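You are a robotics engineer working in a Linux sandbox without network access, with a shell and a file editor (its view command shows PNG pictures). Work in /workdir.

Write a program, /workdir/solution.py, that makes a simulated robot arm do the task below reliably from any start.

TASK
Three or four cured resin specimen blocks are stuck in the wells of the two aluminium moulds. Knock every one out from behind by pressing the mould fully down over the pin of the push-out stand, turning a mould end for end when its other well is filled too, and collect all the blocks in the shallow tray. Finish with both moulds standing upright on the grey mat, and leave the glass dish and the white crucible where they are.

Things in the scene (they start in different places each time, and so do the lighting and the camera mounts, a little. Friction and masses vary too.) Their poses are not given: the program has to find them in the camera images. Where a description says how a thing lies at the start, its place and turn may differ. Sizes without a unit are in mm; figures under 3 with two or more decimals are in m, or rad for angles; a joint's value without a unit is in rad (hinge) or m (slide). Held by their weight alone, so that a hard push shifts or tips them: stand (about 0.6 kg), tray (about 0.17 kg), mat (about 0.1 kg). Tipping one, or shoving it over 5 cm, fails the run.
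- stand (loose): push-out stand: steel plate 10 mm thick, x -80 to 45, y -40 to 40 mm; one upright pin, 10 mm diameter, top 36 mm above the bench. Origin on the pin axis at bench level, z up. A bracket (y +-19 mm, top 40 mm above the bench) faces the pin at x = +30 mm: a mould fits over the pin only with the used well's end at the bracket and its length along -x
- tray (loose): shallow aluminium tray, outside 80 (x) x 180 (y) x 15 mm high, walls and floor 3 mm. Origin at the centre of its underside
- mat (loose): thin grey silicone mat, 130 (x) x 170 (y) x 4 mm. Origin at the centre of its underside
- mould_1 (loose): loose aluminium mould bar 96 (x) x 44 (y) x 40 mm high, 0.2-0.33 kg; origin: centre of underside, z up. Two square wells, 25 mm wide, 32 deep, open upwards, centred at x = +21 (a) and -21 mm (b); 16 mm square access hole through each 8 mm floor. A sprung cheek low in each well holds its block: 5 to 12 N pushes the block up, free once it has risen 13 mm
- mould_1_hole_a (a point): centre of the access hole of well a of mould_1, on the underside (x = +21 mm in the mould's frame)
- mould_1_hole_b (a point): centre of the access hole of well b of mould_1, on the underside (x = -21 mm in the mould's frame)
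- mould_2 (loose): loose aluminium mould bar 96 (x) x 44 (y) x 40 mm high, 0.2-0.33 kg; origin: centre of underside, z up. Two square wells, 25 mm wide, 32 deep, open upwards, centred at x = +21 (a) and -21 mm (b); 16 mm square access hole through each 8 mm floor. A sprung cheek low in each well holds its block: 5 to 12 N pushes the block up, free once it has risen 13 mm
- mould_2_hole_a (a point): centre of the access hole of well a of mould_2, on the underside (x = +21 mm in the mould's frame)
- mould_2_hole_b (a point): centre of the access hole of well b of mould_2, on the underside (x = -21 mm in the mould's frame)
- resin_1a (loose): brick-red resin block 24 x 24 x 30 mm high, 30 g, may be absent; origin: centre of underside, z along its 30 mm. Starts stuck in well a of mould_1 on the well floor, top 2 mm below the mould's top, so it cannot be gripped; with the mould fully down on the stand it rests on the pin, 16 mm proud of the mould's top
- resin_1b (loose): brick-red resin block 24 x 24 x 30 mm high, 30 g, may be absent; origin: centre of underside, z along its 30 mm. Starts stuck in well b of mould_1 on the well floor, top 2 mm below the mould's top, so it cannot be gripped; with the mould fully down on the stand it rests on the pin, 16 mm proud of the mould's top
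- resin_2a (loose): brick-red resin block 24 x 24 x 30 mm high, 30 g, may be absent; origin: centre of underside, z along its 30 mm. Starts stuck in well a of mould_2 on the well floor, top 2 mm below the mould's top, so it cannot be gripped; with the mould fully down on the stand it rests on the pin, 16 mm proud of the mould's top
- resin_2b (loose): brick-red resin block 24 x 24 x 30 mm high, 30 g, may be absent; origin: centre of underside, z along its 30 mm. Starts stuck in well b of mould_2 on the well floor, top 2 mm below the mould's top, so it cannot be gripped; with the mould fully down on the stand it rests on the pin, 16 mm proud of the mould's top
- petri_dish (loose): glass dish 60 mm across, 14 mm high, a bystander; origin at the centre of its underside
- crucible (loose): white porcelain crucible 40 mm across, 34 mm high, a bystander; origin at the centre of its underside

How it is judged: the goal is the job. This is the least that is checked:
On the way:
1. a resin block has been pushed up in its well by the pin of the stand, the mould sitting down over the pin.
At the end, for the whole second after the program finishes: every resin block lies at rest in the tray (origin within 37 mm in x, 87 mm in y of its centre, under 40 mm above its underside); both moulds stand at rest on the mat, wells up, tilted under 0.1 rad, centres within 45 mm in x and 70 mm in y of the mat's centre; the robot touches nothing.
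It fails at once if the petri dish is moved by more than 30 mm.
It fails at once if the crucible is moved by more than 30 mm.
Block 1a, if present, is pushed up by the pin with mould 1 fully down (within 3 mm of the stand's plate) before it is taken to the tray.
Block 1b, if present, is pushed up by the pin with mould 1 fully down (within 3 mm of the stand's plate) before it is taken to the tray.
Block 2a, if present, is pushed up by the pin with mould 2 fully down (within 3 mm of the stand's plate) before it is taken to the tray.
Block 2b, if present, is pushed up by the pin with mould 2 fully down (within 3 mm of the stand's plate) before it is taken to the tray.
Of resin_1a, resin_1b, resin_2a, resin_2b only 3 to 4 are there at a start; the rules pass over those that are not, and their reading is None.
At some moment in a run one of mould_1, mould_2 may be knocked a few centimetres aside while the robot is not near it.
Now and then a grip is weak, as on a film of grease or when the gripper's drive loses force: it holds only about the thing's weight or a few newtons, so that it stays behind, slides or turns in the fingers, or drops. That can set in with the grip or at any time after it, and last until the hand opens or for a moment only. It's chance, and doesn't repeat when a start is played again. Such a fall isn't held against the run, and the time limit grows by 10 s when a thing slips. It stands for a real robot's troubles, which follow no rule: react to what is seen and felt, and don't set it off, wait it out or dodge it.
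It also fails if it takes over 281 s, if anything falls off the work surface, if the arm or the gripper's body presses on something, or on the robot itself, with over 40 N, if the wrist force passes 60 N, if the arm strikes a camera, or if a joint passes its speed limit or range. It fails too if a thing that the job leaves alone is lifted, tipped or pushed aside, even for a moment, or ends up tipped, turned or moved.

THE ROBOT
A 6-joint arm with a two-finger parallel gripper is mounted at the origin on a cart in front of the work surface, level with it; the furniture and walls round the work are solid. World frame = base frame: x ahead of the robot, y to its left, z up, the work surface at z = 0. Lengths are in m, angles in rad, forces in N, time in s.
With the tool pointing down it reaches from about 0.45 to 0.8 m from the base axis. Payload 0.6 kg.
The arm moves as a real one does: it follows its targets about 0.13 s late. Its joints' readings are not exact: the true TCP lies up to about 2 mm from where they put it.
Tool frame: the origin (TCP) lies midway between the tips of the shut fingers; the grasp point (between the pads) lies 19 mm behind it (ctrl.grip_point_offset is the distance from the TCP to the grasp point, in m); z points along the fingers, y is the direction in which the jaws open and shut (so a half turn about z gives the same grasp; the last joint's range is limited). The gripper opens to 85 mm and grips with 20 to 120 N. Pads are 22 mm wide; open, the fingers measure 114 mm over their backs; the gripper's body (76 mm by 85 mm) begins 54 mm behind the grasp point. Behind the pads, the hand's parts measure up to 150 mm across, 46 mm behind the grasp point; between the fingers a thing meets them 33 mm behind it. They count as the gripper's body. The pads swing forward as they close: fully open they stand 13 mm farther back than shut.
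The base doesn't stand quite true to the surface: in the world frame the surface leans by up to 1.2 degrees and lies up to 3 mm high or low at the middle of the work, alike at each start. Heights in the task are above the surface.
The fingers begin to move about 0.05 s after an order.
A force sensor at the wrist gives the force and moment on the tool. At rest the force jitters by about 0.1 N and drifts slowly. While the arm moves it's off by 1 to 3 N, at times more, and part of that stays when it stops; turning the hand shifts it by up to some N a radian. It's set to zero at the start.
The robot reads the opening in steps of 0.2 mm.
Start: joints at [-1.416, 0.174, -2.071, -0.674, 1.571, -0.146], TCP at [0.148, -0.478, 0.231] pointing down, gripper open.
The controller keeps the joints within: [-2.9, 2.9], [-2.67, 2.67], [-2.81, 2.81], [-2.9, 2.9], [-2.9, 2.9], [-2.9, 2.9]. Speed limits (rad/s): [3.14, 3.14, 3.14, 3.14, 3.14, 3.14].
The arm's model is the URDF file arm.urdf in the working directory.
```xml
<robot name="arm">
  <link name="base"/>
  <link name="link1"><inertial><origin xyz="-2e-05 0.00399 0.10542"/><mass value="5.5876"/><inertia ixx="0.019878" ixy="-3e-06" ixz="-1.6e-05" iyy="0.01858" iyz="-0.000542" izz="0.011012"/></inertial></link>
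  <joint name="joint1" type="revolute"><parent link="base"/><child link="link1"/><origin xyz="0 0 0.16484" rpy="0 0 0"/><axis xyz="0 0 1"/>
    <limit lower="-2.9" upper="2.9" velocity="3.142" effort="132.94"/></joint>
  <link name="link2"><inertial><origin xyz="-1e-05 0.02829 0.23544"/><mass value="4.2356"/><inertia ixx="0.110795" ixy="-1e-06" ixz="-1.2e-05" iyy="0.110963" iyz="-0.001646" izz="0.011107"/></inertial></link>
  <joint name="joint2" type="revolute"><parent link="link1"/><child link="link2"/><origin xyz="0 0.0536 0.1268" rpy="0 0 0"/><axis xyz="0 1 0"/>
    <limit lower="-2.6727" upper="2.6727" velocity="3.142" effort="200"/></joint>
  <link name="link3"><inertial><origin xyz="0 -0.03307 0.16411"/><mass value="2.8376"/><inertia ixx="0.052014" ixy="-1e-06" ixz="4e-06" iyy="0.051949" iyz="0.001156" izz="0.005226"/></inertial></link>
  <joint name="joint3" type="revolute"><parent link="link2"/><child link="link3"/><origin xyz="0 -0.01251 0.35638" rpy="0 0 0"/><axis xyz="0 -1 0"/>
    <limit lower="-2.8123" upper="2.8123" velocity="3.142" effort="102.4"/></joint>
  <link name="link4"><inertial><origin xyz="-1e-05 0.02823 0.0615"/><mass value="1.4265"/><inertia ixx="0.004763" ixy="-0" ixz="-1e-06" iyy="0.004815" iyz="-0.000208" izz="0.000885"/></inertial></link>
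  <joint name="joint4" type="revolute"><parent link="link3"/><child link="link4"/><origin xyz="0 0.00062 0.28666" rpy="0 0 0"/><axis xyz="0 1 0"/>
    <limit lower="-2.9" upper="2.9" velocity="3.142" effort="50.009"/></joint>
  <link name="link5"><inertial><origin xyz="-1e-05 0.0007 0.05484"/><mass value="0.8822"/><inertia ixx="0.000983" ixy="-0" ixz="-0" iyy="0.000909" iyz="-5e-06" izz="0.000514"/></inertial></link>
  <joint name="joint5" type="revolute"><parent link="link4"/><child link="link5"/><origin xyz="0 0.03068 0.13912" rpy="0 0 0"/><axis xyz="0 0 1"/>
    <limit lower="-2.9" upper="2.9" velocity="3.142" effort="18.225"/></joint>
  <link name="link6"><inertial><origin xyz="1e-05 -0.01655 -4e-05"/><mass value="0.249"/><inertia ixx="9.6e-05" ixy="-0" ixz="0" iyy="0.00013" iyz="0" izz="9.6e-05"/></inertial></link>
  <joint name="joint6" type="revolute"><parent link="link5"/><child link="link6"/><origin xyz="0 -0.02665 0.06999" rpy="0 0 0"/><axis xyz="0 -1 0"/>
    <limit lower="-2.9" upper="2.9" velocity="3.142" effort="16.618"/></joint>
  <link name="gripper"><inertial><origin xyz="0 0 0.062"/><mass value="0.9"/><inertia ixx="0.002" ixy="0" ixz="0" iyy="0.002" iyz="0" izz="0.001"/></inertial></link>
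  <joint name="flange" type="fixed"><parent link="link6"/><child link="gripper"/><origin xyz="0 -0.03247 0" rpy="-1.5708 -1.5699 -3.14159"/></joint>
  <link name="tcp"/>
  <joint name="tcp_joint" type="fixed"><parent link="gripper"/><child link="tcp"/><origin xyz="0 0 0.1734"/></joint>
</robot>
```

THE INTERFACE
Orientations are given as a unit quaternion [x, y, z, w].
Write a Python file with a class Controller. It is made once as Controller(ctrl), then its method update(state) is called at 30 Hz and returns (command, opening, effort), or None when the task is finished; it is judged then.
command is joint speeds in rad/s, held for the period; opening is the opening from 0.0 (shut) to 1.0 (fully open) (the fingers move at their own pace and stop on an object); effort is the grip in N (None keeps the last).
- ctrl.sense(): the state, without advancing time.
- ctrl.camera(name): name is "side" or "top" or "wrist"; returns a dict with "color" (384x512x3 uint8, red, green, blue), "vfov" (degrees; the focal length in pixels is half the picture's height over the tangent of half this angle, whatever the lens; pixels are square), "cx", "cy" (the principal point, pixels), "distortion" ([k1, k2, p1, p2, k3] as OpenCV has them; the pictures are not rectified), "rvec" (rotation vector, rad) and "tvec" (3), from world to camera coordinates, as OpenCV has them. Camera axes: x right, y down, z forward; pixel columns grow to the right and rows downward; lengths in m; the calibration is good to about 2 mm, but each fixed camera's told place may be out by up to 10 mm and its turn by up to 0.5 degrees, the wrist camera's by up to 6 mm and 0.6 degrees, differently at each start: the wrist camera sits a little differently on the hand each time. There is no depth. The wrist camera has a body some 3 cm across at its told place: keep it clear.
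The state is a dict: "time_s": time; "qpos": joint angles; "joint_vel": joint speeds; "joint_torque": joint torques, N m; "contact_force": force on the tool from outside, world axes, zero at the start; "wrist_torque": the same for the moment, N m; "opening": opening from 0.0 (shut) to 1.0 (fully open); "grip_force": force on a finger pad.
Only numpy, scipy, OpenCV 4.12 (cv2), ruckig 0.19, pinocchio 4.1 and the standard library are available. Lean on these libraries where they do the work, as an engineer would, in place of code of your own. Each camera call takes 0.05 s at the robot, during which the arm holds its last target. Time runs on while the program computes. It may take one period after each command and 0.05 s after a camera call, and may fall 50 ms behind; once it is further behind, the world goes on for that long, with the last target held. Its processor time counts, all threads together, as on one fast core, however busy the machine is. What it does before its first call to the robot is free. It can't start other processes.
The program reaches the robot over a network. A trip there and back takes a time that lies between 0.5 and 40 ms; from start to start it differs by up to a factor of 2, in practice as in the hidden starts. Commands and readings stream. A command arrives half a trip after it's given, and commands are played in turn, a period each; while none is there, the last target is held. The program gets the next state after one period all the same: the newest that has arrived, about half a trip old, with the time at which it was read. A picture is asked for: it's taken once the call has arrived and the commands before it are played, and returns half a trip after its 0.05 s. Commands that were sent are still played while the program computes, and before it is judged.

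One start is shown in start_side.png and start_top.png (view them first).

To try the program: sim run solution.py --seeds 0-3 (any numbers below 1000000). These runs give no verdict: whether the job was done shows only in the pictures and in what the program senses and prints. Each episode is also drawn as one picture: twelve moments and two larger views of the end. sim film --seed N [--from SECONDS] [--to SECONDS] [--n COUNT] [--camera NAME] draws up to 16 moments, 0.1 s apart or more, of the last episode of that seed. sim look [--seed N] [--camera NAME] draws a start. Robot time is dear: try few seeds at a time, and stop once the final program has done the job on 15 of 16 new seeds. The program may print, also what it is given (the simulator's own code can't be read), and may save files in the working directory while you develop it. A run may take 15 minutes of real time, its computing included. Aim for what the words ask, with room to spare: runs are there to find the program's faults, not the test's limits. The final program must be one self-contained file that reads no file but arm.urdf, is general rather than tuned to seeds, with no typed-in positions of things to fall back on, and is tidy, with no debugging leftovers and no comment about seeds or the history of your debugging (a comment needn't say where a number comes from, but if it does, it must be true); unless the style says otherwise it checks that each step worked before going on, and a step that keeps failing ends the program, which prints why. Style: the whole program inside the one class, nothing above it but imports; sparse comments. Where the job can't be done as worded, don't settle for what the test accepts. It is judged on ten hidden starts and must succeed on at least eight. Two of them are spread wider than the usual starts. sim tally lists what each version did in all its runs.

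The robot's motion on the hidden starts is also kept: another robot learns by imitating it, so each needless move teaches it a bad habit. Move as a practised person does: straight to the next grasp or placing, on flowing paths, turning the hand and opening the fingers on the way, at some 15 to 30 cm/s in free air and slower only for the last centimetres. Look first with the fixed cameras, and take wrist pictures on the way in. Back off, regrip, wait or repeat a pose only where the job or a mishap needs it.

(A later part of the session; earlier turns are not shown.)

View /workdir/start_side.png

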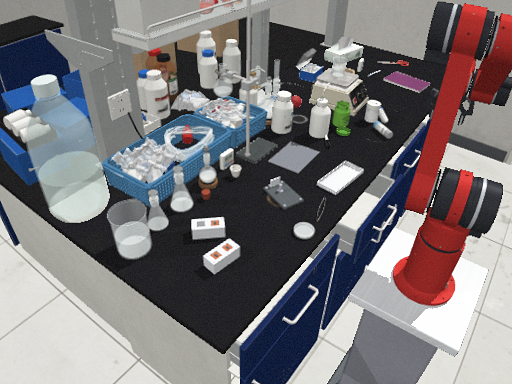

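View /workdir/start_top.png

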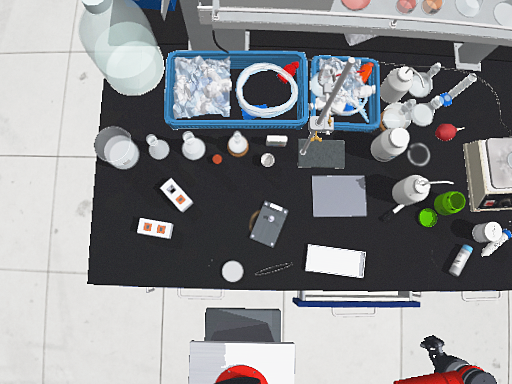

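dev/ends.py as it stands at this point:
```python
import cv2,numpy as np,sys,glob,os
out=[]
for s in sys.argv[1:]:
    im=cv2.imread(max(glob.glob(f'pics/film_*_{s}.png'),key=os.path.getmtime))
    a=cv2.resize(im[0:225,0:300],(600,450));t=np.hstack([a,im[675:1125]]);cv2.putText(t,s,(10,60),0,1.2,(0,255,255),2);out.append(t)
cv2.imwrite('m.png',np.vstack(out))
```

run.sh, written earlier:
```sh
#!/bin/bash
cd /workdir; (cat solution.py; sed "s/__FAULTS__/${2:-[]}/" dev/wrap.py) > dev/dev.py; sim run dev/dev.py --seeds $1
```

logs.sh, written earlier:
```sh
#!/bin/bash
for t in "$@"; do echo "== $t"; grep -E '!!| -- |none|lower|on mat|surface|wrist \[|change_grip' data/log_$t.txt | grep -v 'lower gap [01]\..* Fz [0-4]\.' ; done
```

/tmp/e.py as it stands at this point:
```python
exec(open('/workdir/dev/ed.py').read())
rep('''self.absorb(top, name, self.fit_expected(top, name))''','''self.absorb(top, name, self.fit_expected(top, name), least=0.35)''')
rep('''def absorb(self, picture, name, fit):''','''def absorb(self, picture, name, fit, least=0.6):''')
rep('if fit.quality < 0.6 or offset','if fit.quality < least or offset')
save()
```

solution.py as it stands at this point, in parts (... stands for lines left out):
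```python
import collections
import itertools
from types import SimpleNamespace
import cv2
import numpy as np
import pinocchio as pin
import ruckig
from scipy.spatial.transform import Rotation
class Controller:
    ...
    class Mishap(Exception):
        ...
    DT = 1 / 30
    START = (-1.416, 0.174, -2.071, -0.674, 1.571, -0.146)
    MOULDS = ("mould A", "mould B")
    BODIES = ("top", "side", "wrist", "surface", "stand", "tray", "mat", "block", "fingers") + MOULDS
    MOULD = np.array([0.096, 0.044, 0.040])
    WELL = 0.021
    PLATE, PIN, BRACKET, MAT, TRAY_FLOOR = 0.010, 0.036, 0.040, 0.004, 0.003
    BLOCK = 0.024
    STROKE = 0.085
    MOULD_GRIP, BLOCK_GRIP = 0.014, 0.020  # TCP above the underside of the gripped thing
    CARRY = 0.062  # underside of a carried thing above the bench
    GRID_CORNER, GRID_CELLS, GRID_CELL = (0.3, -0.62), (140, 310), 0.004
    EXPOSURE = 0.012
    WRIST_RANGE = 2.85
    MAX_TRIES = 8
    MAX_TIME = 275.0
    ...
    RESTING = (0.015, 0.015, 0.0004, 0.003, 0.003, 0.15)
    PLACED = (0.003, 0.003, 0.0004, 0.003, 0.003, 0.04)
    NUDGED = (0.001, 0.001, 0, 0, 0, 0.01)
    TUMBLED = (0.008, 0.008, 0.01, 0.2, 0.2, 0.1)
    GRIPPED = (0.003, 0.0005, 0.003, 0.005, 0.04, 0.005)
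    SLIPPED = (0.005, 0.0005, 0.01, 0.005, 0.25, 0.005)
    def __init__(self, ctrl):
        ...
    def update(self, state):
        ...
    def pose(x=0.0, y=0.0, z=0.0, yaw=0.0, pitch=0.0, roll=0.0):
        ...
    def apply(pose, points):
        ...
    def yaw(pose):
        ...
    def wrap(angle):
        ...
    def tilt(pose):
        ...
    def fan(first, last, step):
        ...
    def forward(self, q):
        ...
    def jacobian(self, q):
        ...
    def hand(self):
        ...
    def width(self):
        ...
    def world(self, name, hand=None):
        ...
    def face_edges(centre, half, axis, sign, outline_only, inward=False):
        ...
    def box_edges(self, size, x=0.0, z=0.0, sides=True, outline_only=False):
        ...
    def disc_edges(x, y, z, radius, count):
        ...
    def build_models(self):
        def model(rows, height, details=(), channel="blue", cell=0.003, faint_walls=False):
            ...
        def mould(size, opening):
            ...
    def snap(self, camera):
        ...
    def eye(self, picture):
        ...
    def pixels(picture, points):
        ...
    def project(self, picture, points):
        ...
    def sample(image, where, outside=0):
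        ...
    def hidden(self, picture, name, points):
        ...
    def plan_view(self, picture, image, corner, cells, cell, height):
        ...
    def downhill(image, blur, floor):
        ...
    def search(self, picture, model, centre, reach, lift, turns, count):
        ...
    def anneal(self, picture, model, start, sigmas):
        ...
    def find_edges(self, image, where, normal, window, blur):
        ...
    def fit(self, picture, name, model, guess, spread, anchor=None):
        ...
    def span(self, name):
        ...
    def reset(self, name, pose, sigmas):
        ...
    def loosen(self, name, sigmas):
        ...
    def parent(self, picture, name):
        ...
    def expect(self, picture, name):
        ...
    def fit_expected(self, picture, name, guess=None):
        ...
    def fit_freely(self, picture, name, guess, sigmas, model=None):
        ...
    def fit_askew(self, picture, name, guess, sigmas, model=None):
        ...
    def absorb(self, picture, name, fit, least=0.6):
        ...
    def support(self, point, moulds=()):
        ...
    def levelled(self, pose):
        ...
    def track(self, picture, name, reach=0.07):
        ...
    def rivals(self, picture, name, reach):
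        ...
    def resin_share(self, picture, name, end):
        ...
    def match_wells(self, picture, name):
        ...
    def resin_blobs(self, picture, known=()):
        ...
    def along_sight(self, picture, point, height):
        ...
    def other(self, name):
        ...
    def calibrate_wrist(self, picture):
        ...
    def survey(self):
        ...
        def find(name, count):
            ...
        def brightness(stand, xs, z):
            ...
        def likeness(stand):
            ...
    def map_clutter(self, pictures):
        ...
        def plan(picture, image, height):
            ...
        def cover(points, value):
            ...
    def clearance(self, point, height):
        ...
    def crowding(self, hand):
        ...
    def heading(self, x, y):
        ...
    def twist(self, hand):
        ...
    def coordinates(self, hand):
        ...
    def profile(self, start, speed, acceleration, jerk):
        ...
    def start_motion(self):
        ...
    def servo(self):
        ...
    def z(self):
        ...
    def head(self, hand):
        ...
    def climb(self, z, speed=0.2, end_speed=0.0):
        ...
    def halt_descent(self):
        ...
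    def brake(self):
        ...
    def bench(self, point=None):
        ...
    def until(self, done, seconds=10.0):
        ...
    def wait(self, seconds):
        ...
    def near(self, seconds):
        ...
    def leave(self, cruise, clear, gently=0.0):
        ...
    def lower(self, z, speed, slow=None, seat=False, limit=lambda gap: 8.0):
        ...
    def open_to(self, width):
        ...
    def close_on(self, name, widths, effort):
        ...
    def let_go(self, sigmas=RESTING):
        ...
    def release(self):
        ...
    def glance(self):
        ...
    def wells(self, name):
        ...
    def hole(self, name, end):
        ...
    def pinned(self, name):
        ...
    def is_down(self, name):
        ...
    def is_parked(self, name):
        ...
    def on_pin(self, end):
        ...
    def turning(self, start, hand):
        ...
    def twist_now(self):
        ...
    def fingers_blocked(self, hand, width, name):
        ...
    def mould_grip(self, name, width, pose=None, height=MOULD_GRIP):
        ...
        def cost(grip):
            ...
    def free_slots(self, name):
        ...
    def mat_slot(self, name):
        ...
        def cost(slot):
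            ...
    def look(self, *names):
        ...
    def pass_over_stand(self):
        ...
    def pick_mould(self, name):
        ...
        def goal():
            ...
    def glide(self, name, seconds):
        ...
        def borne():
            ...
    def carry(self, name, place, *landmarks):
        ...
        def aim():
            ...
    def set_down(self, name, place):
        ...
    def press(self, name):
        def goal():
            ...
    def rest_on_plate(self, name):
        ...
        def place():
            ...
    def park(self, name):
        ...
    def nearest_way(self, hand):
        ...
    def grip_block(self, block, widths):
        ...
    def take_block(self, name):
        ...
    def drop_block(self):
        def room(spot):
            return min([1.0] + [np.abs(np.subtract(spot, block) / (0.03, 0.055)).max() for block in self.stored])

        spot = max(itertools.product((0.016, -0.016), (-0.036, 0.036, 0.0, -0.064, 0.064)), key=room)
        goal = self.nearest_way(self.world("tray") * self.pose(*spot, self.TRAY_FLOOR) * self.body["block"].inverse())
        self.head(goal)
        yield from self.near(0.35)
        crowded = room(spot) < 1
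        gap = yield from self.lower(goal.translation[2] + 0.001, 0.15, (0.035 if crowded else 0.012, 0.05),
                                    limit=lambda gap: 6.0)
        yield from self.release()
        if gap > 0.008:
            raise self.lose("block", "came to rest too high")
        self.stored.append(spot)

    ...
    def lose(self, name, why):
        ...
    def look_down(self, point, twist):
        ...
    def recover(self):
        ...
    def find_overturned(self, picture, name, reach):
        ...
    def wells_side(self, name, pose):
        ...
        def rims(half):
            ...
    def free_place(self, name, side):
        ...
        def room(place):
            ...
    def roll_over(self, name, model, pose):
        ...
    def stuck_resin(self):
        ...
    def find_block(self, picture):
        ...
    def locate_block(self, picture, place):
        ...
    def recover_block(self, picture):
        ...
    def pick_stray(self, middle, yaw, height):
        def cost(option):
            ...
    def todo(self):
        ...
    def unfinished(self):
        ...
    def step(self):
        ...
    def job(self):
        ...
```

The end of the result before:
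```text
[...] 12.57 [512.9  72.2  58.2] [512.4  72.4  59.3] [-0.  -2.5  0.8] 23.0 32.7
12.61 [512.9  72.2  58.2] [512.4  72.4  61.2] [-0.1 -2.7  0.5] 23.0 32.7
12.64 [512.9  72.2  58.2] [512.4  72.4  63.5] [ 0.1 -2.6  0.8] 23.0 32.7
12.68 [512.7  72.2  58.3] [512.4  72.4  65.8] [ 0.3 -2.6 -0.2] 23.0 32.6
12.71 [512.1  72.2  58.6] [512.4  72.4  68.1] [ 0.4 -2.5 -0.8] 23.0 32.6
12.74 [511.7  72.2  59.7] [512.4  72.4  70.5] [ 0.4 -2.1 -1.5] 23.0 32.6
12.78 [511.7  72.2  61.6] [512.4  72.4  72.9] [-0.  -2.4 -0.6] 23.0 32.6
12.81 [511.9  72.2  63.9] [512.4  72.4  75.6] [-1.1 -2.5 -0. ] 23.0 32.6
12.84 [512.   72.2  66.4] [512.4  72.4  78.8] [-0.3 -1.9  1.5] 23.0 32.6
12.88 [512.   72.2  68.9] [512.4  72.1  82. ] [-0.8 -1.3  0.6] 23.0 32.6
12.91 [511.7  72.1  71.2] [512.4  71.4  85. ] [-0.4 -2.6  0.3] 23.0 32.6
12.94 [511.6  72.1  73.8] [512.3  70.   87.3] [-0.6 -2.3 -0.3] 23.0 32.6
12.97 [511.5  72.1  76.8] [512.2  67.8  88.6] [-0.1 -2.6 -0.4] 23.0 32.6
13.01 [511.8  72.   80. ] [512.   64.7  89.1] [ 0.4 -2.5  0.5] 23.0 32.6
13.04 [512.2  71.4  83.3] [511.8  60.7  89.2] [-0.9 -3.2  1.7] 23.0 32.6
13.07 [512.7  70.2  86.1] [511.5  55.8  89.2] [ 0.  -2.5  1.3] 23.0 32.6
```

```bash
cd /workdir && python - <<'E'
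exec(open('/workdir/dev/ed.py').read())
rep('''        if gap > 0.008:
            raise self.lose("block"''','''        if gap > 0.01:
            raise self.lose("block"''')
save()
E
sed -n '1,90p;750,790p;865,1125p;1285,1345p' solution.py
```

```text
import collections
import itertools
from types import SimpleNamespace

import cv2
import numpy as np
import pinocchio as pin
import ruckig
from scipy.spatial.transform import Rotation


class Controller:
    """Presses the resin blocks out of both moulds, collects them and parks the moulds.

    One Kalman filter holds the poses of the things, the bench surface and the camera mounts; it is
    fed by fitting edge models to pictures. The job is a generator that yields once per period.
    The "hand" frame sits at the TCP with z up the fingers and x towards the wrist camera.
    """

    class Mishap(Exception):
        """A step did not work."""

    DT = 1 / 30
    START = (-1.416, 0.174, -2.071, -0.674, 1.571, -0.146)
    MOULDS = ("mould A", "mould B")
    BODIES = ("top", "side", "wrist", "surface", "stand", "tray", "mat", "block", "fingers") + MOULDS
    MOULD = np.array([0.096, 0.044, 0.040])
    WELL = 0.021
    PLATE, PIN, BRACKET, MAT, TRAY_FLOOR = 0.010, 0.036, 0.040, 0.004, 0.003
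    BLOCK = 0.024
    STROKE = 0.085
    MOULD_GRIP, BLOCK_GRIP = 0.014, 0.020  # TCP above the underside of the gripped thing
    CARRY = 0.062  # underside of a carried thing above the bench
    GRID_CORNER, GRID_CELLS, GRID_CELL = (0.3, -0.62), (140, 310), 0.004
    EXPOSURE = 0.012
    WRIST_RANGE = 2.85
    MAX_TRIES = 8
    MAX_TIME = 275.0

    # Standard deviations of a pose (x, y, z, roll, pitch, yaw) before it is seen again.
    RESTING = (0.015, 0.015, 0.0004, 0.003, 0.003, 0.15)
    PLACED = (0.003, 0.003, 0.0004, 0.003, 0.003, 0.04)
    NUDGED = (0.001, 0.001, 0, 0, 0, 0.01)
    TUMBLED = (0.008, 0.008, 0.01, 0.2, 0.2, 0.1)
    GRIPPED = (0.003, 0.0005, 0.003, 0.005, 0.04, 0.005)
    SLIPPED = (0.005, 0.0005, 0.01, 0.005, 0.25, 0.005)

    def __init__(self, ctrl):
        cv2.setNumThreads(1)
        self.ctrl = ctrl
        self.arm = pin.buildModelFromUrdf("arm.urdf")
        self.arm_data = self.arm.createData()
        self.tcp = self.arm.getFrameId("tcp")
        self.flip = self.pose(roll=np.pi)
        self.build_models()
        self.lenses = {}
        self.random = np.random.default_rng(0)
        self.body = {name: self.pose() for name in self.BODIES}
        self.cov = np.zeros((6 * len(self.BODIES),) * 2)
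        for name in ("top", "side"):
            self.reset(name, self.pose(), [0.006] * 3 + [0.006] * 3)
        self.reset("wrist", self.pose(), [0.004] * 3 + [0.007] * 3)
        self.reset("surface", self.pose(), (0, 0, 0.008, 0.012, 0.012, 0))
        self.filled = {}
        self.stored = []
        self.forces = []
        self.held = self.lost = None
        self.stand_seen = self.unseen = False
        self.held_width = self.empty_force = 0.0
        self.opening, self.effort = 1.0, 40.0
        self.target = None
        self.script = self.job()

    def update(self, state):
        self.state = state
        try:
            if self.held and self.width() < self.held_width - 0.004:
                self.brake()
                self.script.throw(self.lose(self.let_go(), "slipped out of the fingers"))
            else:
                next(self.script)
        except StopIteration:
            return None
        return self.servo(), self.opening, self.effort

    # ---- geometry

    @staticmethod
    def pose(x=0.0, y=0.0, z=0.0, yaw=0.0, pitch=0.0, roll=0.0):
        return pin.SE3(pin.rpy.rpyToMatrix(roll, pitch, yaw), np.array([x, y, z], float))
                gap, push = self.hand().translation[2] - z, self.state["contact_force"][2] - unloaded
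                gaps.append(gap)
                if push > limit(gap) or (seat and gap < 0.005 and push > 4.0 and gaps[-3] - gap < 0.0004):
                    self.halt_descent()
                    yield
                    return gap
        yield from self.until(lambda: self.hand().translation[2] - z < 0.0015, 0.3)
        return self.hand().translation[2] - z

    # ---- the fingers

    def open_to(self, width):
        self.opening = min(1.0, width / self.STROKE)

    def close_on(self, name, widths, effort):
        self.opening, self.effort, self.empty_force = 0.0, effort, np.median(self.forces)
        yield from self.wait(0.15)
        last = np.inf
        while last - self.width() > 0.0005:
            last = self.width()
            yield from self.wait(2 * self.DT)
        if not widths[0] < self.width() < widths[1]:
            self.open_to(max(self.width(), widths[1]) + 0.012)
            raise self.lose(name, "was missed by the fingers")
        self.held, self.held_width = name, self.width()

    def let_go(self, sigmas=RESTING):
        """Opens the fingers; the held thing, whose name is returned, is taken to lie under the hand."""
        name, pose = self.held, self.body["surface"].inverse() * self.world(self.held)
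        self.held = None
        self.reset(name, self.levelled(pose), sigmas)
        self.open_to(self.held_width + 0.012)
        return name

    def release(self):
        self.let_go(self.PLACED)
        yield
        self.glance()
        yield from self.until(lambda: self.width() > self.held_width + 0.005, 1.0)

    def glance(self):
                if not any(cv2.rotatedRectangleIntersection(((1000 * x, 1000 * y), size, 0), taken)[0]
                           for size in ((108, 60), (36, 100)))
                for yaw in (0, np.pi)]

    def mat_slot(self, name):
        """The best of the free slots for the held mould; None if there is no room."""
        def cost(slot):
            goal = self.world("mat") * slot * self.body[name].inverse()
            return (self.turning(self.twist_now(), goal) + 300 * self.crowding(goal)
                    + np.abs(slot.translation) @ (20, 10, 0) + 5 * np.linalg.norm(goal.translation - hand))

        hand = self.hand().translation
        return min(self.free_slots(name), key=cost, default=None)

    # ---- steps of the job

    def look(self, *names):
        """One wrist picture, worked through over several periods. Returns the names found."""
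        picture, found = self.snap("wrist"), []
        for name in names:
            if self.track(picture, name):
                found.append(name)
            yield
        return found

    def pass_over_stand(self):
        """The first swing, out of the start pose, leads over the stand and gives a close look at it."""
        self.head(self.world("stand"))
        self.climb(self.bench(self.world("stand").translation) + 0.13, 0.08)
        yield from self.near(0.5)

    def pick_mould(self, name):
        on_stand = bool(self.support(self.body[name].translation) == self.PLATE or self.pinned(name))
        width = 0.058 if on_stand else 0.066
        grip = self.mould_grip(name, width)

        def goal():
            return self.world(name) * grip

        yield from self.leave(0.1, self.body[name].translation[2] + 0.045 if on_stand else 0.045)
        self.head(goal())
        self.climb(goal().translation[2] + (0.07 if on_stand else 0.1))
        self.open_to(width)
        if not self.stand_seen:
            stand = self.world("stand").translation
            yield from self.until(lambda: self.hand().translation[1] > stand[1] - 0.03 or self.level.left < 0.7)
            self.stand_seen = bool((yield from self.look("stand")))
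        yield from self.near(0.2)
        expected = self.world(name).translation
        if not (yield from self.look(name)):
            yield from self.near(0)
            yield from self.wait(0.15)
            if not (yield from self.look(name)):
                raise self.lose(name, "is not where it was expected")
        askew = self.tilt(self.body[name]) > 0.1
        if askew:
            width = 0.075
        grip = self.mould_grip(name, width)
        self.open_to(width)
        self.head(goal())
        if np.linalg.norm(self.world(name).translation - expected) > 0.003:
            self.climb(goal().translation[2] + 0.045, 0.12)
            yield from self.near(0.1)
            yield from self.look(name)
            self.head(goal())
        yield from self.near(0 if askew else 0.2)
        careful = askew or self.fingers_blocked(goal(), width + 0.01, name)
        if (yield from self.lower(goal().translation[2], 0.06 if careful else 0.12)) > 0.008:
            raise self.lose(name, "could not be reached: the fingers met something")
        resting = self.world(name)
        if on_stand:
            self.loosen("stand", self.NUDGED)
        yield from self.close_on(name, (0.039, 0.048), 70.0)
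        x, _, z = (self.hand().inverse() * resting).translation
        self.reset(name, self.pose(x, 0, z, self.yaw(grip)), self.GRIPPED)
        if not self.filled[name].get(self.pinned(name)):
            yield from self.leave(self.CARRY - z, self.CARRY - z - (0.022 if on_stand else 0.035), 0.012 * on_stand)

    def glide(self, name, seconds):
        """Like near, with a mould in the fingers: stops if something else starts to bear its weight."""
        def borne():
            return min(self.forces[-3:]) > self.empty_force + 2.0

        yield from self.until(lambda: self.level.left <= seconds or borne())
        if not borne():
            return
        self.brake()
        yield from self.wait(0.25)
        seen = yield from self.look(name)
        corners = self.apply(self.world(name), list(itertools.product((-0.048, 0.048), (-0.022, 0.022), [0])))
        if seen and corners[:, 2].min() > self.bench() + self.BRACKET + 0.004:
            self.empty_force += 1.0
            raise self.Mishap(f"{name} seemed to touch something")
        raise self.lose(self.let_go(), "slid in the fingers and caught on something")

    def carry(self, name, place, *landmarks):
        """Takes the held mould over a place, checking on the way how it sits in the fingers."""
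        def aim():
            goal = place() * self.body[name].inverse()
            self.head(goal)
            self.climb(self.bench(goal.translation) + self.CARRY + goal.translation[2] - place().translation[2])

        aim()
        yield from self.glide(name, 0.35)
        self.loosen(name, (0.0003, 0, 0.0003, 0, 0.005, 0))
        yield from self.look(name, *landmarks)
        aim()

    def set_down(self, name, place):
        goal = place * self.body[name].inverse()
        self.head(goal)
        yield from self.glide(name, 0.15)
        gap = yield from self.lower(goal.translation[2], 0.12, (0.005, 0.02), seat=True)
        yield from self.release()
        if gap > 0.005:
            raise self.lose(name, "came to rest too high")

    def press(self, name):
        def goal():
            return self.on_pin(end) * self.body[name].inverse()

        end = self.pinned(name)
        if not self.filled[name].get(end):
            grip = self.body[name].inverse()
            end = min(self.wells(name), key=lambda end: self.turning(self.twist_now(), self.on_pin(end) * grip))
            if not np.isfinite(self.turning(0, goal())):
                # The last joint cannot turn that far, so the mould needs a new grip.
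                yield from self.rest_on_plate(name)
                return
            yield from self.carry(name, lambda: self.on_pin(end), "stand")
            yield from self.glide(name, 0.3)
            self.climb(goal().translation[2] + self.BRACKET - self.PLATE + 0.008, 0.06)
            yield from self.glide(name, 0)
        if "stand" in (yield from self.look(name, "stand")):
            self.stand_seen = True
        if not self.stand_seen:
            raise self.Mishap("the stand is not where it was expected")
        self.head(goal())
        yield from self.near(0.1)
        gap = yield from self.lower(goal().translation[2], 0.04, (0.002, 0.015), seat=True,
                                    limit=lambda gap: 7.0 if gap > 0.022 else 22.0)
        self.loosen(name, (0.0005, 0, 0.001, 0, 0.02, 0))
        self.loosen("stand", self.NUDGED)
        seen = name in (yield from self.look(name, "stand"))
        if gap > 0.022 and self.hole(name, end)[2] > 0.033:
            self.loosen("stand", self.PLACED)
            yield from self.leave(self.CARRY + self.MOULD_GRIP, self.CARRY + self.MOULD_GRIP)
            raise self.Mishap(f"{name} did not go over the pin")
        down, pose = seen and self.is_down(name), self.body["surface"].inverse() * self.world(name)
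        yield from self.release()
        if not down:
            self.reset(name, pose, self.TUMBLED)
            raise self.lose(name, "did not go fully down")

    def rest_on_plate(self, name):
        """Puts the held mould down across the back of the stand's plate."""
        def place():
            return self.world("stand") * self.pose(-0.057, 0, self.PLATE, yaw)

        yaw = min((-np.pi / 2, np.pi / 2), key=lambda yaw: self.turning(
            self.twist_now(), self.world("stand") * self.pose(-0.057, yaw=yaw) * self.body[name].inverse()))
        yield from self.carry(name, place, "stand")
        yield from self.set_down(name, place())

    def park(self, name):
        other = self.other(name)
        slot = self.mat_slot(name)
        if slot is not None:
            neighbours = [other] if self.is_parked(other) else []
            yield from self.carry(name, lambda: self.world("mat") * slot, *neighbours)
            slot = self.mat_slot(name)
        if slot is None:
            yield from self.rest_on_plate(name)
            raise self.Mishap(f"{other} leaves no room on the mat")
        yield from self.set_down(name, self.world("mat") * slot)

    def nearest_way(self, hand):
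        return min((hand, hand * self.pose(yaw=np.pi)), key=lambda way: self.turning(self.twist_now(), way))

    def grip_block(self, block, widths):
        self.reset("block", self.body["surface"].inverse() * block, self.RESTING)
        yield from self.close_on("block", widths, 30.0)
        depth = (self.hand().inverse() * block).translation[2]
        self.body["block"] = self.pose(z=depth)
        yield from self.leave(self.CARRY + 0.005 - depth, 0.053 - depth, 0.011)

    def take_block(self, name):
        end = self.pinned(name)
        block = self.world(name) * self.pose(end * self.WELL, 0, self.PIN - self.PLATE)
        goal = self.nearest_way(block * self.pose(z=self.BLOCK_GRIP))
        self.head(goal)
        if self.z() > goal.translation[2] + 0.005:
            self.open_to(0.05)
            yield from self.near(0.1)
            yield from self.lower(goal.translation[2], 0.08)
        else:
            self.climb(goal.translation[2])
            yield from self.until(lambda: self.level.left + self.height.left == 0)
        self.filled[name][end] = False
        yield from self.grip_block(block, (0.02, 0.028))

    def drop_block(self):
        def room(spot):
            return min([1.0] + [np.abs(np.subtract(spot, block) / (0.03, 0.055)).max() for block in self.stored])

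        spot = max(itertools.product((0.016, -0.016), (-0.036, 0.036, 0.0, -0.064, 0.064)), key=room)
        goal = self.nearest_way(self.world("tray") * self.pose(*spot, self.TRAY_FLOOR) * self.body["block"].inverse())
        self.head(goal)
        yield from self.near(0.35)
        crowded = room(spot) < 1
        gap = yield from self.lower(goal.translation[2] + 0.001, 0.15, (0.035 if crowded else 0.012, 0.05),
                                    limit=lambda gap: 6.0)
        yield from self.release()
        if gap > 0.01:
            raise self.lose("block", "came to rest too high")
        self.stored.append(spot)

    # ---- after a mishap

    def lose(self, name, why):
        """Marks a thing as to be found again, and returns the Mishap to raise."""
        self.lost = name
        return self.Mishap(f"{name} {why}")

    def look_down(self, point, twist):
        """Takes a wrist picture from well above a point."""
        x, y = point[:2] * np.clip(np.hypot(*point[:2]), 0.42, 0.72) / np.hypot(*point[:2])
        self.head(self.hand())
        yield from self.leave(0.14, 0.085)
        self.head(self.pose(x, y, 0, self.heading(x, y) - twist))
        self.open_to(self.STROKE)
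        yield from self.until(lambda: self.level.left + self.height.left == 0)
        yield from self.wait(0.15)
        return self.snap("wrist")

    def recover(self):
        """Looks down on where the lost thing was last, and finds it again."""
        name, twist = self.lost, self.twist_now()
        if self.unseen:
            twist -= np.copysign(1.5, twist)
        self.unseen = False
        last = self.world(name).translation
        picture = yield from self.look_down(last, twist)
        self.loosen("stand", self.NUDGED)
        for landmark in ("stand", "mat", "tray"):
            if np.linalg.norm(self.world(landmark).translation - last) < 0.15:
                self.track(picture, landmark)
        if name == "block":
            yield from self.recover_block(picture)
            return
        if self.track(picture, name, 0.1):
            self.lost = None
            return
        model, pose = self.find_overturned(picture, name, 0.1)
        if model:
            yield from self.roll_over(name, model, pose)
            raise self.Mishap(f"{name} had fallen over")
        self.unseen = True
        self.track(self.snap("top"), name, 0.25)
        raise self.Mishap(f"{name} cannot be found")

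        self.head(goal)
        self.climb(max(goal.translation[2] + 0.03, self.bench() + 0.07))
        yield from self.near(0.1)
        if (yield from self.lower(goal.translation[2], 0.06)) > 0.008:
            raise self.Mishap("the fingers met something on the way down to the block")
        self.lost = None
        yield from self.grip_block(block, (0.02, 0.037))

    # ---- the job

    def todo(self):
        return [name for name in self.MOULDS if self.wells(name) or not self.is_parked(name)]

    def unfinished(self):
        return bool(self.lost or self.held or self.todo())

    def step(self):
        if self.lost:
            yield from self.recover()
        elif self.held == "block":
            yield from self.drop_block()
        elif self.held:
            stand_free = self.support(self.body[self.other(self.held)].translation) != self.PLATE
            yield from self.press(self.held) if self.wells(self.held) and stand_free else self.park(self.held)
        else:
            stand = self.body["stand"].translation
            name = min(self.todo(), key=lambda name: np.linalg.norm(self.body[name].translation - stand))
            if not self.wells(name) and not self.free_slots(name):
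                name = self.other(name)
            if self.is_down(name) and self.filled[name][self.pinned(name)]:
                yield from self.take_block(name)
            else:
                yield from self.pick_mould(name)

    def job(self):
        try:
            self.survey()
        except self.Mishap as mishap:
            print(f"Stopped: {mishap}")
            return
        self.start_motion()
        yield from self.pass_over_stand()
        failures = collections.Counter()
        while self.unfinished():
            if self.state["time_s"] > self.MAX_TIME:
                print("Stopped: out of time")
                return
            try:
                yield from self.step()
                if not self.unfinished():
                    yield from self.leave(0.11, 0.1)
                    yield from self.look("mat", *self.MOULDS)
            except self.Mishap as mishap:
                stage = (len(self.stored), len(self.todo()))
                failures[stage] += 1
                if failures[stage] >= self.MAX_TRIES:
                    print(f"Stopped: {mishap}")
                    return
                print(f"{self.state['time_s']:.1f} s: {mishap}")
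        yield from self.wait(0.2)
        print(f"Done after {self.state['time_s']:.1f} s: {len(self.stored)} blocks in the tray, both moulds on the mat")
```

```bash
cd /workdir && md5sum solution.py && sim run solution.py --seeds 100-103 && python dev/ends.py 100 101 102 103
```

View /workdir/m.png

```text
d36ac5be06aeab669d417027d2cf3234  solution.py
seed 100: ran (62.83 s, 0.18 s of it while the program computed)
  peaks (forces smoothed over 0.04 s; joint_speed as a share of its limit): {'wrist_N': 7.63, 'joint_speed': 0.64}
  printed:
    27.0 s: mould B slipped out of the fingers
    Done after 61.5 s: 4 blocks in the tray, both moulds on the mat
seed 101: ran (68.54 s, 0.17 s of it while the program computed)
  peaks (forces smoothed over 0.04 s; joint_speed as a share of its limit): {'wrist_N': 11.45, 'joint_speed': 0.64}
  printed:
    Done after 67.2 s: 4 blocks in the tray, both moulds on the mat
seed 102: ran (79.3 s, 0.17 s of it while the program computed)
  peaks (forces smoothed over 0.04 s; joint_speed as a share of its limit): {'wrist_N': 22.12, 'joint_speed': 0.64}
  printed:
    7.8 s: mould A did not go fully down
    Done after 78.0 s: 4 blocks in the tray, both moulds on the mat
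seed 103: ran (48.88 s, 0.17 s of it while the program computed)
  peaks (forces smoothed over 0.04 s; joint_speed as a share of its limit): {'wrist_N': 7.9, 'joint_speed': 0.64}
  printed:
    Done after 47.6 s: 3 blocks in the tray, both moulds on the mat
seed 100 drawn, picture: /workdir/pics/film_29_100.png
seed 101 drawn, picture: /workdir/pics/film_29_101.png
seed 102 drawn, picture: /workdir/pics/film_29_102.png
seed 103 drawn, picture: /workdir/pics/film_29_103.png
4 run
```

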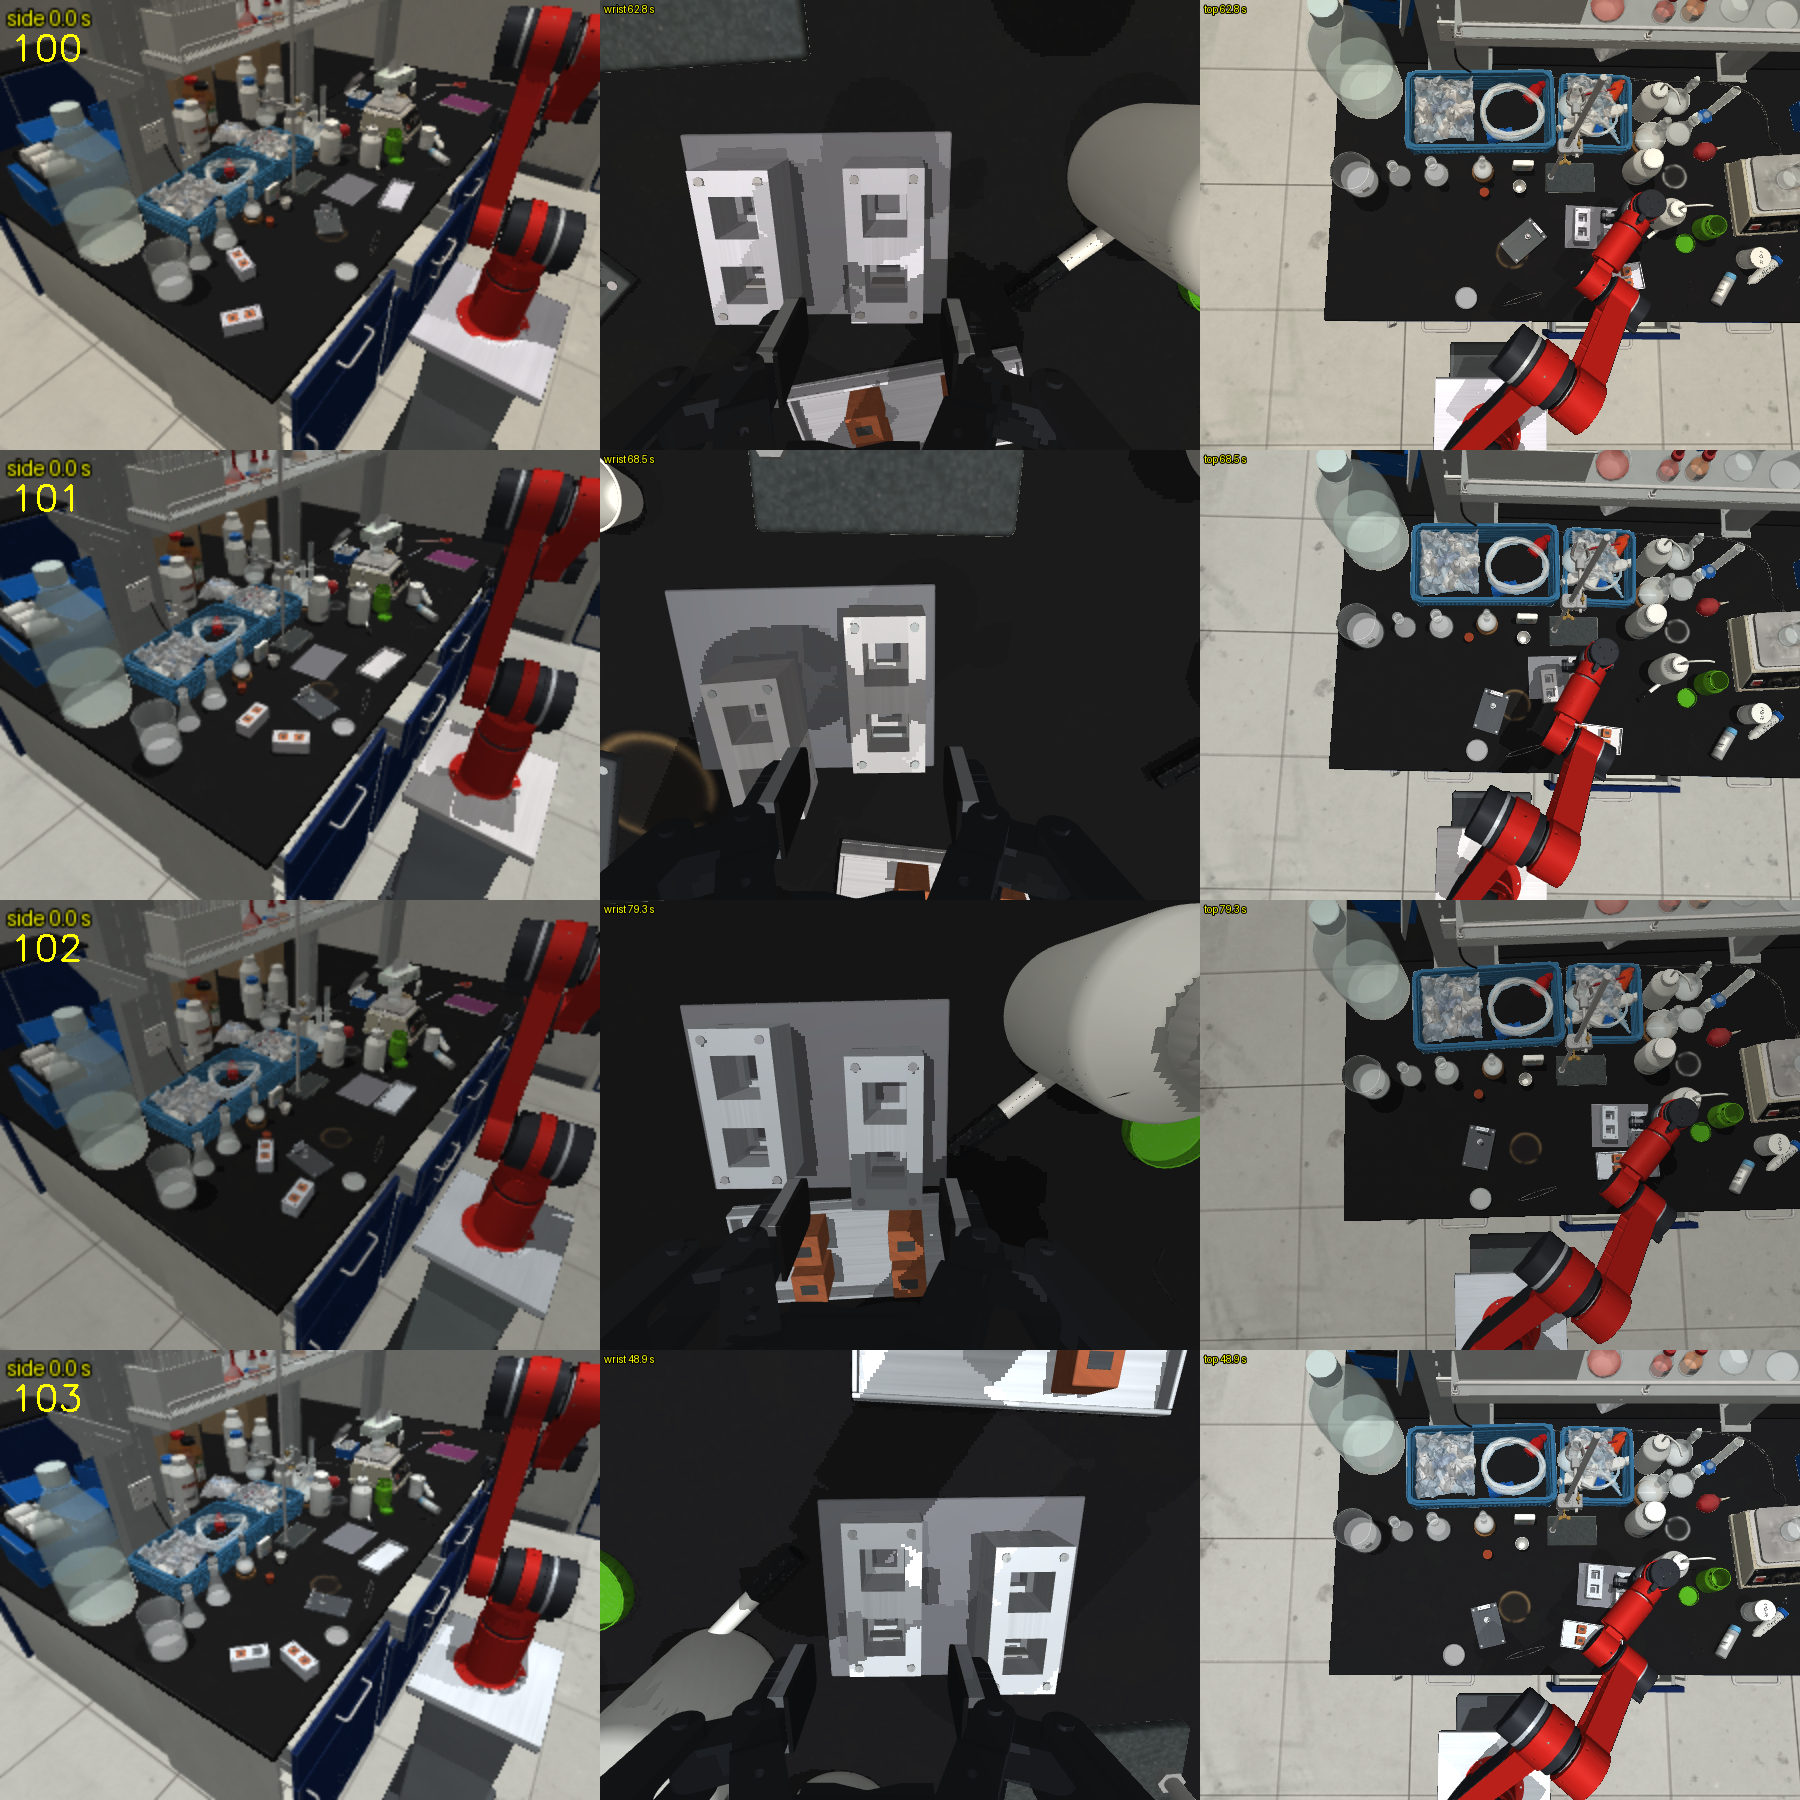

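```bash
cd /workdir && dev/run.sh 101-102 | tee out.txt; T=$(grep -o 'tag [0-9]*' out.txt | cut -c5-); dev/logs.sh $T; tail -22 data/log_$(echo $T | cut -d' ' -f1).txt; grep held data/log_$(echo $T | cut -d' ' -f2).txt
```

```text
seed 101: ran (68.79 s, 0.18 s of it while the program computed)
  peaks (forces smoothed over 0.04 s; joint_speed as a share of its limit): {'wrist_N': 11.44, 'joint_speed': 0.64}
  printed:
    Done after 67.4 s: 4 blocks in the tray, both moulds on the mat
    tag 3657 collected 4 slow [(0.0, 204), (64.9, 48)]
     40.28       !!reset mould A [ 570. -160.    4.] [   0.    0. -174.]
seed 102: ran (74.77 s, 0.19 s of it while the program computed)
  peaks (forces smoothed over 0.04 s; joint_speed as a share of its limit): {'wrist_N': 10.11, 'joint_speed': 0.64}
  printed:
    Done after 73.4 s: 4 blocks in the tray, both moulds on the mat
    tag 3658 collected 4 slow [(0.0, 214)]
seed 101 drawn, picture: /workdir/pics/film_31_101.png
seed 102 drawn, picture: /workdir/pics/film_31_102.png
2 run
== 3657
  7.88    lower gap 0.6 Fz 6.3 Fxy 2.9 xyerr [-0.  -0.3]
 14.72 >> rest_on_plate mould A
 16.90    lower gap 0.7 Fz 5.8 Fxy 1.9 xyerr [ 1.2 -0.2]
 40.28       #26 top mould A -- q=0.98 n=74  
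 40.28       !!reset mould A [ 570. -160.    4.] [   0.    0. -174.]
 46.97 >> rest_on_plate mould B
 49.23    lower gap 0.4 Fz 10.2 Fxy 2.3 xyerr [ 2.5 -0.6]
 56.56    lower gap 0.5 Fz 6.5 Fxy 3.0 xyerr [ 0.8 -0.4]
 65.02       #38 wrist mould A none q=0.62 n=23
 66.35    lower gap 1.2 Fz 6.6 Fxy 3.9 xyerr [ 2.  -1.2]
 66.38       #39 top tray -- q=0.57 n=68  
 67.38 wrist [-0.2 -3.5  4.2] [ 0.27 -0.44  0.9 ]
 67.38 surface [ 0.  -0.1  5. ] [0.59 0.41 0.  ]
 67.38 mould A on mat [-30.  26.   4.]
 67.38 mould B on mat [  5. -54.   4.]
== 3658
  7.82    lower gap 0.3 Fz 5.0 Fxy 4.1 xyerr [ 0.7 -0.2]
 16.23 >> rest_on_plate mould A
 18.48    lower gap 0.1 Fz 8.6 Fxy 1.2 xyerr [ 2.2 -0.2]
 25.86    lower gap 0.2 Fz 5.0 Fxy 2.4 xyerr [ 0.8 -0.3]
 36.41    lower gap 0.7 Fz 8.0 Fxy 3.0 xyerr [ 1.4 -1.2]
 43.68    lower gap 0.3 Fz 5.8 Fxy 3.0 xyerr [ 0.9 -0.3]
 51.92 >> rest_on_plate mould B
 54.17    lower gap 0.5 Fz 9.3 Fxy 3.6 xyerr [ 2.6 -0.2]
 61.44    lower gap 0.4 Fz 5.8 Fxy 2.5 xyerr [ 0.8 -0.2]
 72.31    lower gap 0.2 Fz 7.5 Fxy 4.7 xyerr [ 0.7 -0.9]
 73.36 wrist [ 0.9  2.1 -0.5] [-0.05 -0.43  0.66]
 73.36 surface [ 0.  -0.   4.2] [0.51 0.4  0.  ]
 73.36 mould A on mat [ 5. 39.  4.]
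 73.36 mould B on mat [-12. -53.   4.]
 60.27    lower gap 0.9 Fz 2.0 Fxy 1.9 xyerr [-0.7 -0.4]
 60.30       #36 top mould A OK q=0.95 n=74 d=[-0.  0.  0.] dyaw=-0.0 
 60.30       #36 top mat OK q=1.00 n=51 d=[ 0. -0. -0.] dyaw=0.0 
 60.38 >> pick_mould mould B
 62.18       #37 wrist mould B OK q=0.97 n=83 d=[-0.7  0.5  0.1] dyaw=-0.4 
 63.13    lower gap 1.3 Fz 1.2 Fxy 2.8 xyerr [-0.8 -0.8]
 63.40    width 42.7 74.58151817321777
 63.87 >> park mould B
 64.93       #38 wrist mould B OK q=0.73 n=56 d=[ 0.8 -0.1  0.2] dyaw=-0.0 held [ -0.3   0.  -14.7][  0.    0.1 180. ]
 65.02       #38 wrist mould A none q=0.62 n=23
 65.05 >> set_down mould B
 66.35    lower gap 1.2 Fz 6.6 Fxy 3.9 xyerr [ 2.  -1.2]
 66.38       #39 top tray -- q=0.57 n=68  
 67.03       #40 wrist mat OK q=1.00 n=36 d=[-2.8  0.6  0.3] dyaw=0.0 
 67.12       #40 wrist mould A OK q=0.82 n=50 d=[-1.2  0.   0.2] dyaw=0.1 
 67.15       #40 wrist mould B OK q=0.88 n=84 d=[-0.1  0.1  0.2] dyaw=-0.0 
 67.38 wrist [-0.2 -3.5  4.2] [ 0.27 -0.44  0.9 ]
 67.38 top [-2.8 -0.  -7. ] [-0.02  0.02 -0.21]
 67.38 surface [ 0.  -0.1  5. ] [0.59 0.41 0.  ]
 67.38 mould A on mat [-30.  26.   4.]
 67.38 mould B on mat [  5. -54.   4.]
 67.38 slow [(0.0, 204), (64.9, 48)]
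  0.00       #2 wrist fingers OK q=1.00 n=34 d=[ 0. -0. -0.] dyaw=0.0 held [ 0. -0. -0.][-0. -0.  0.]
  5.88       #5 wrist mould A OK q=0.94 n=50 d=[ 0.5 -0.4  0.3] dyaw=0.1 held [ -0.1  -0.1 -14.9][   0.    -0.1 -179.9]
  6.33       #6 wrist mould A OK q=0.94 n=54 d=[ 0. -0.  0.] dyaw=-0.0 held [ -0.1  -0.2 -15.3][  0.1   0.  179.9]
  7.82       #7 wrist mould A OK q=0.88 n=28 d=[-0.  -0.   0.1] dyaw=-0.0 held [ -0.2  -0.2 -15.3][  0.1  -0.1 179.9]
 17.17       #12 wrist mould A OK q=0.87 n=50 d=[-0.  -0.6  0.2] dyaw=-0.1 held [ -0.5  -0.2 -14.8][  0.1  -0.  179.9]
 23.93       #15 wrist mould A OK q=0.94 n=54 d=[ 0.4 -0.1  0.1] dyaw=-0.2 held [  0.3  -0.2 -14.6][-0.1  0.  -0.2]
 24.38       #16 wrist mould A OK q=0.94 n=54 d=[0.  0.  0.1] dyaw=-0.1 held [  0.1  -0.1 -14.6][-0.1  0.1 -0.3]
 25.86       #17 wrist mould A OK q=0.88 n=28 d=[-0.1  0.   0.2] dyaw=-0.0 held [ -0.   -0.1 -14.4][-0.1  0.3 -0.3]
 35.02       #21 wrist mould A OK q=0.91 n=50 d=[ 0.6 -0.2  0.3] dyaw=-0.1 held [ -0.4  -0.1 -14.7][-0.1  0.1 -0.1]
 41.75       #24 wrist mould B OK q=1.00 n=54 d=[0.9 0.2 0. ] dyaw=-0.1 held [  1.   -0.1 -15. ][-0.   0.3 -0.1]
 42.20       #25 wrist mould B OK q=0.95 n=54 d=[0. 0. 0.] dyaw=-0.0 held [  1.  -0. -15.][-0.   0.2 -0.1]
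 43.68       #26 wrist mould B OK q=0.88 n=28 d=[-0.1  0.   0.2] dyaw=-0.0 held [  1.   -0.  -14.8][-0.   0.5 -0.2]
 52.85       #30 wrist mould B OK q=0.94 n=50 d=[0.4 0.5 0.2] dyaw=-0.1 held [ -0.4  -0.1 -14.7][-0.1  0.1 -0.1]
 59.58       #33 wrist mould B OK q=0.90 n=54 d=[-0.  -0.   0.2] dyaw=-0.1 held [  0.   -0.  -14.5][  0.    0.1 179.9]
 59.99       #34 wrist mould B OK q=0.94 n=54 d=[0. 0. 0.] dyaw=-0.0 held [  0.    0.  -14.4][  0.    0.1 179.9]
 61.44       #35 wrist mould B OK q=0.88 n=28 d=[-0.1  0.   0.2] dyaw=-0.0 held [ -0.1   0.  -14.3][  0.   -0.1 179.8]
 70.92       #38 wrist mould B OK q=0.77 n=50 d=[ 0.8 -0.1  0.1] dyaw=-0.1 held [ -0.2  -0.  -14.8][  0.   -0.1 179.9]
```

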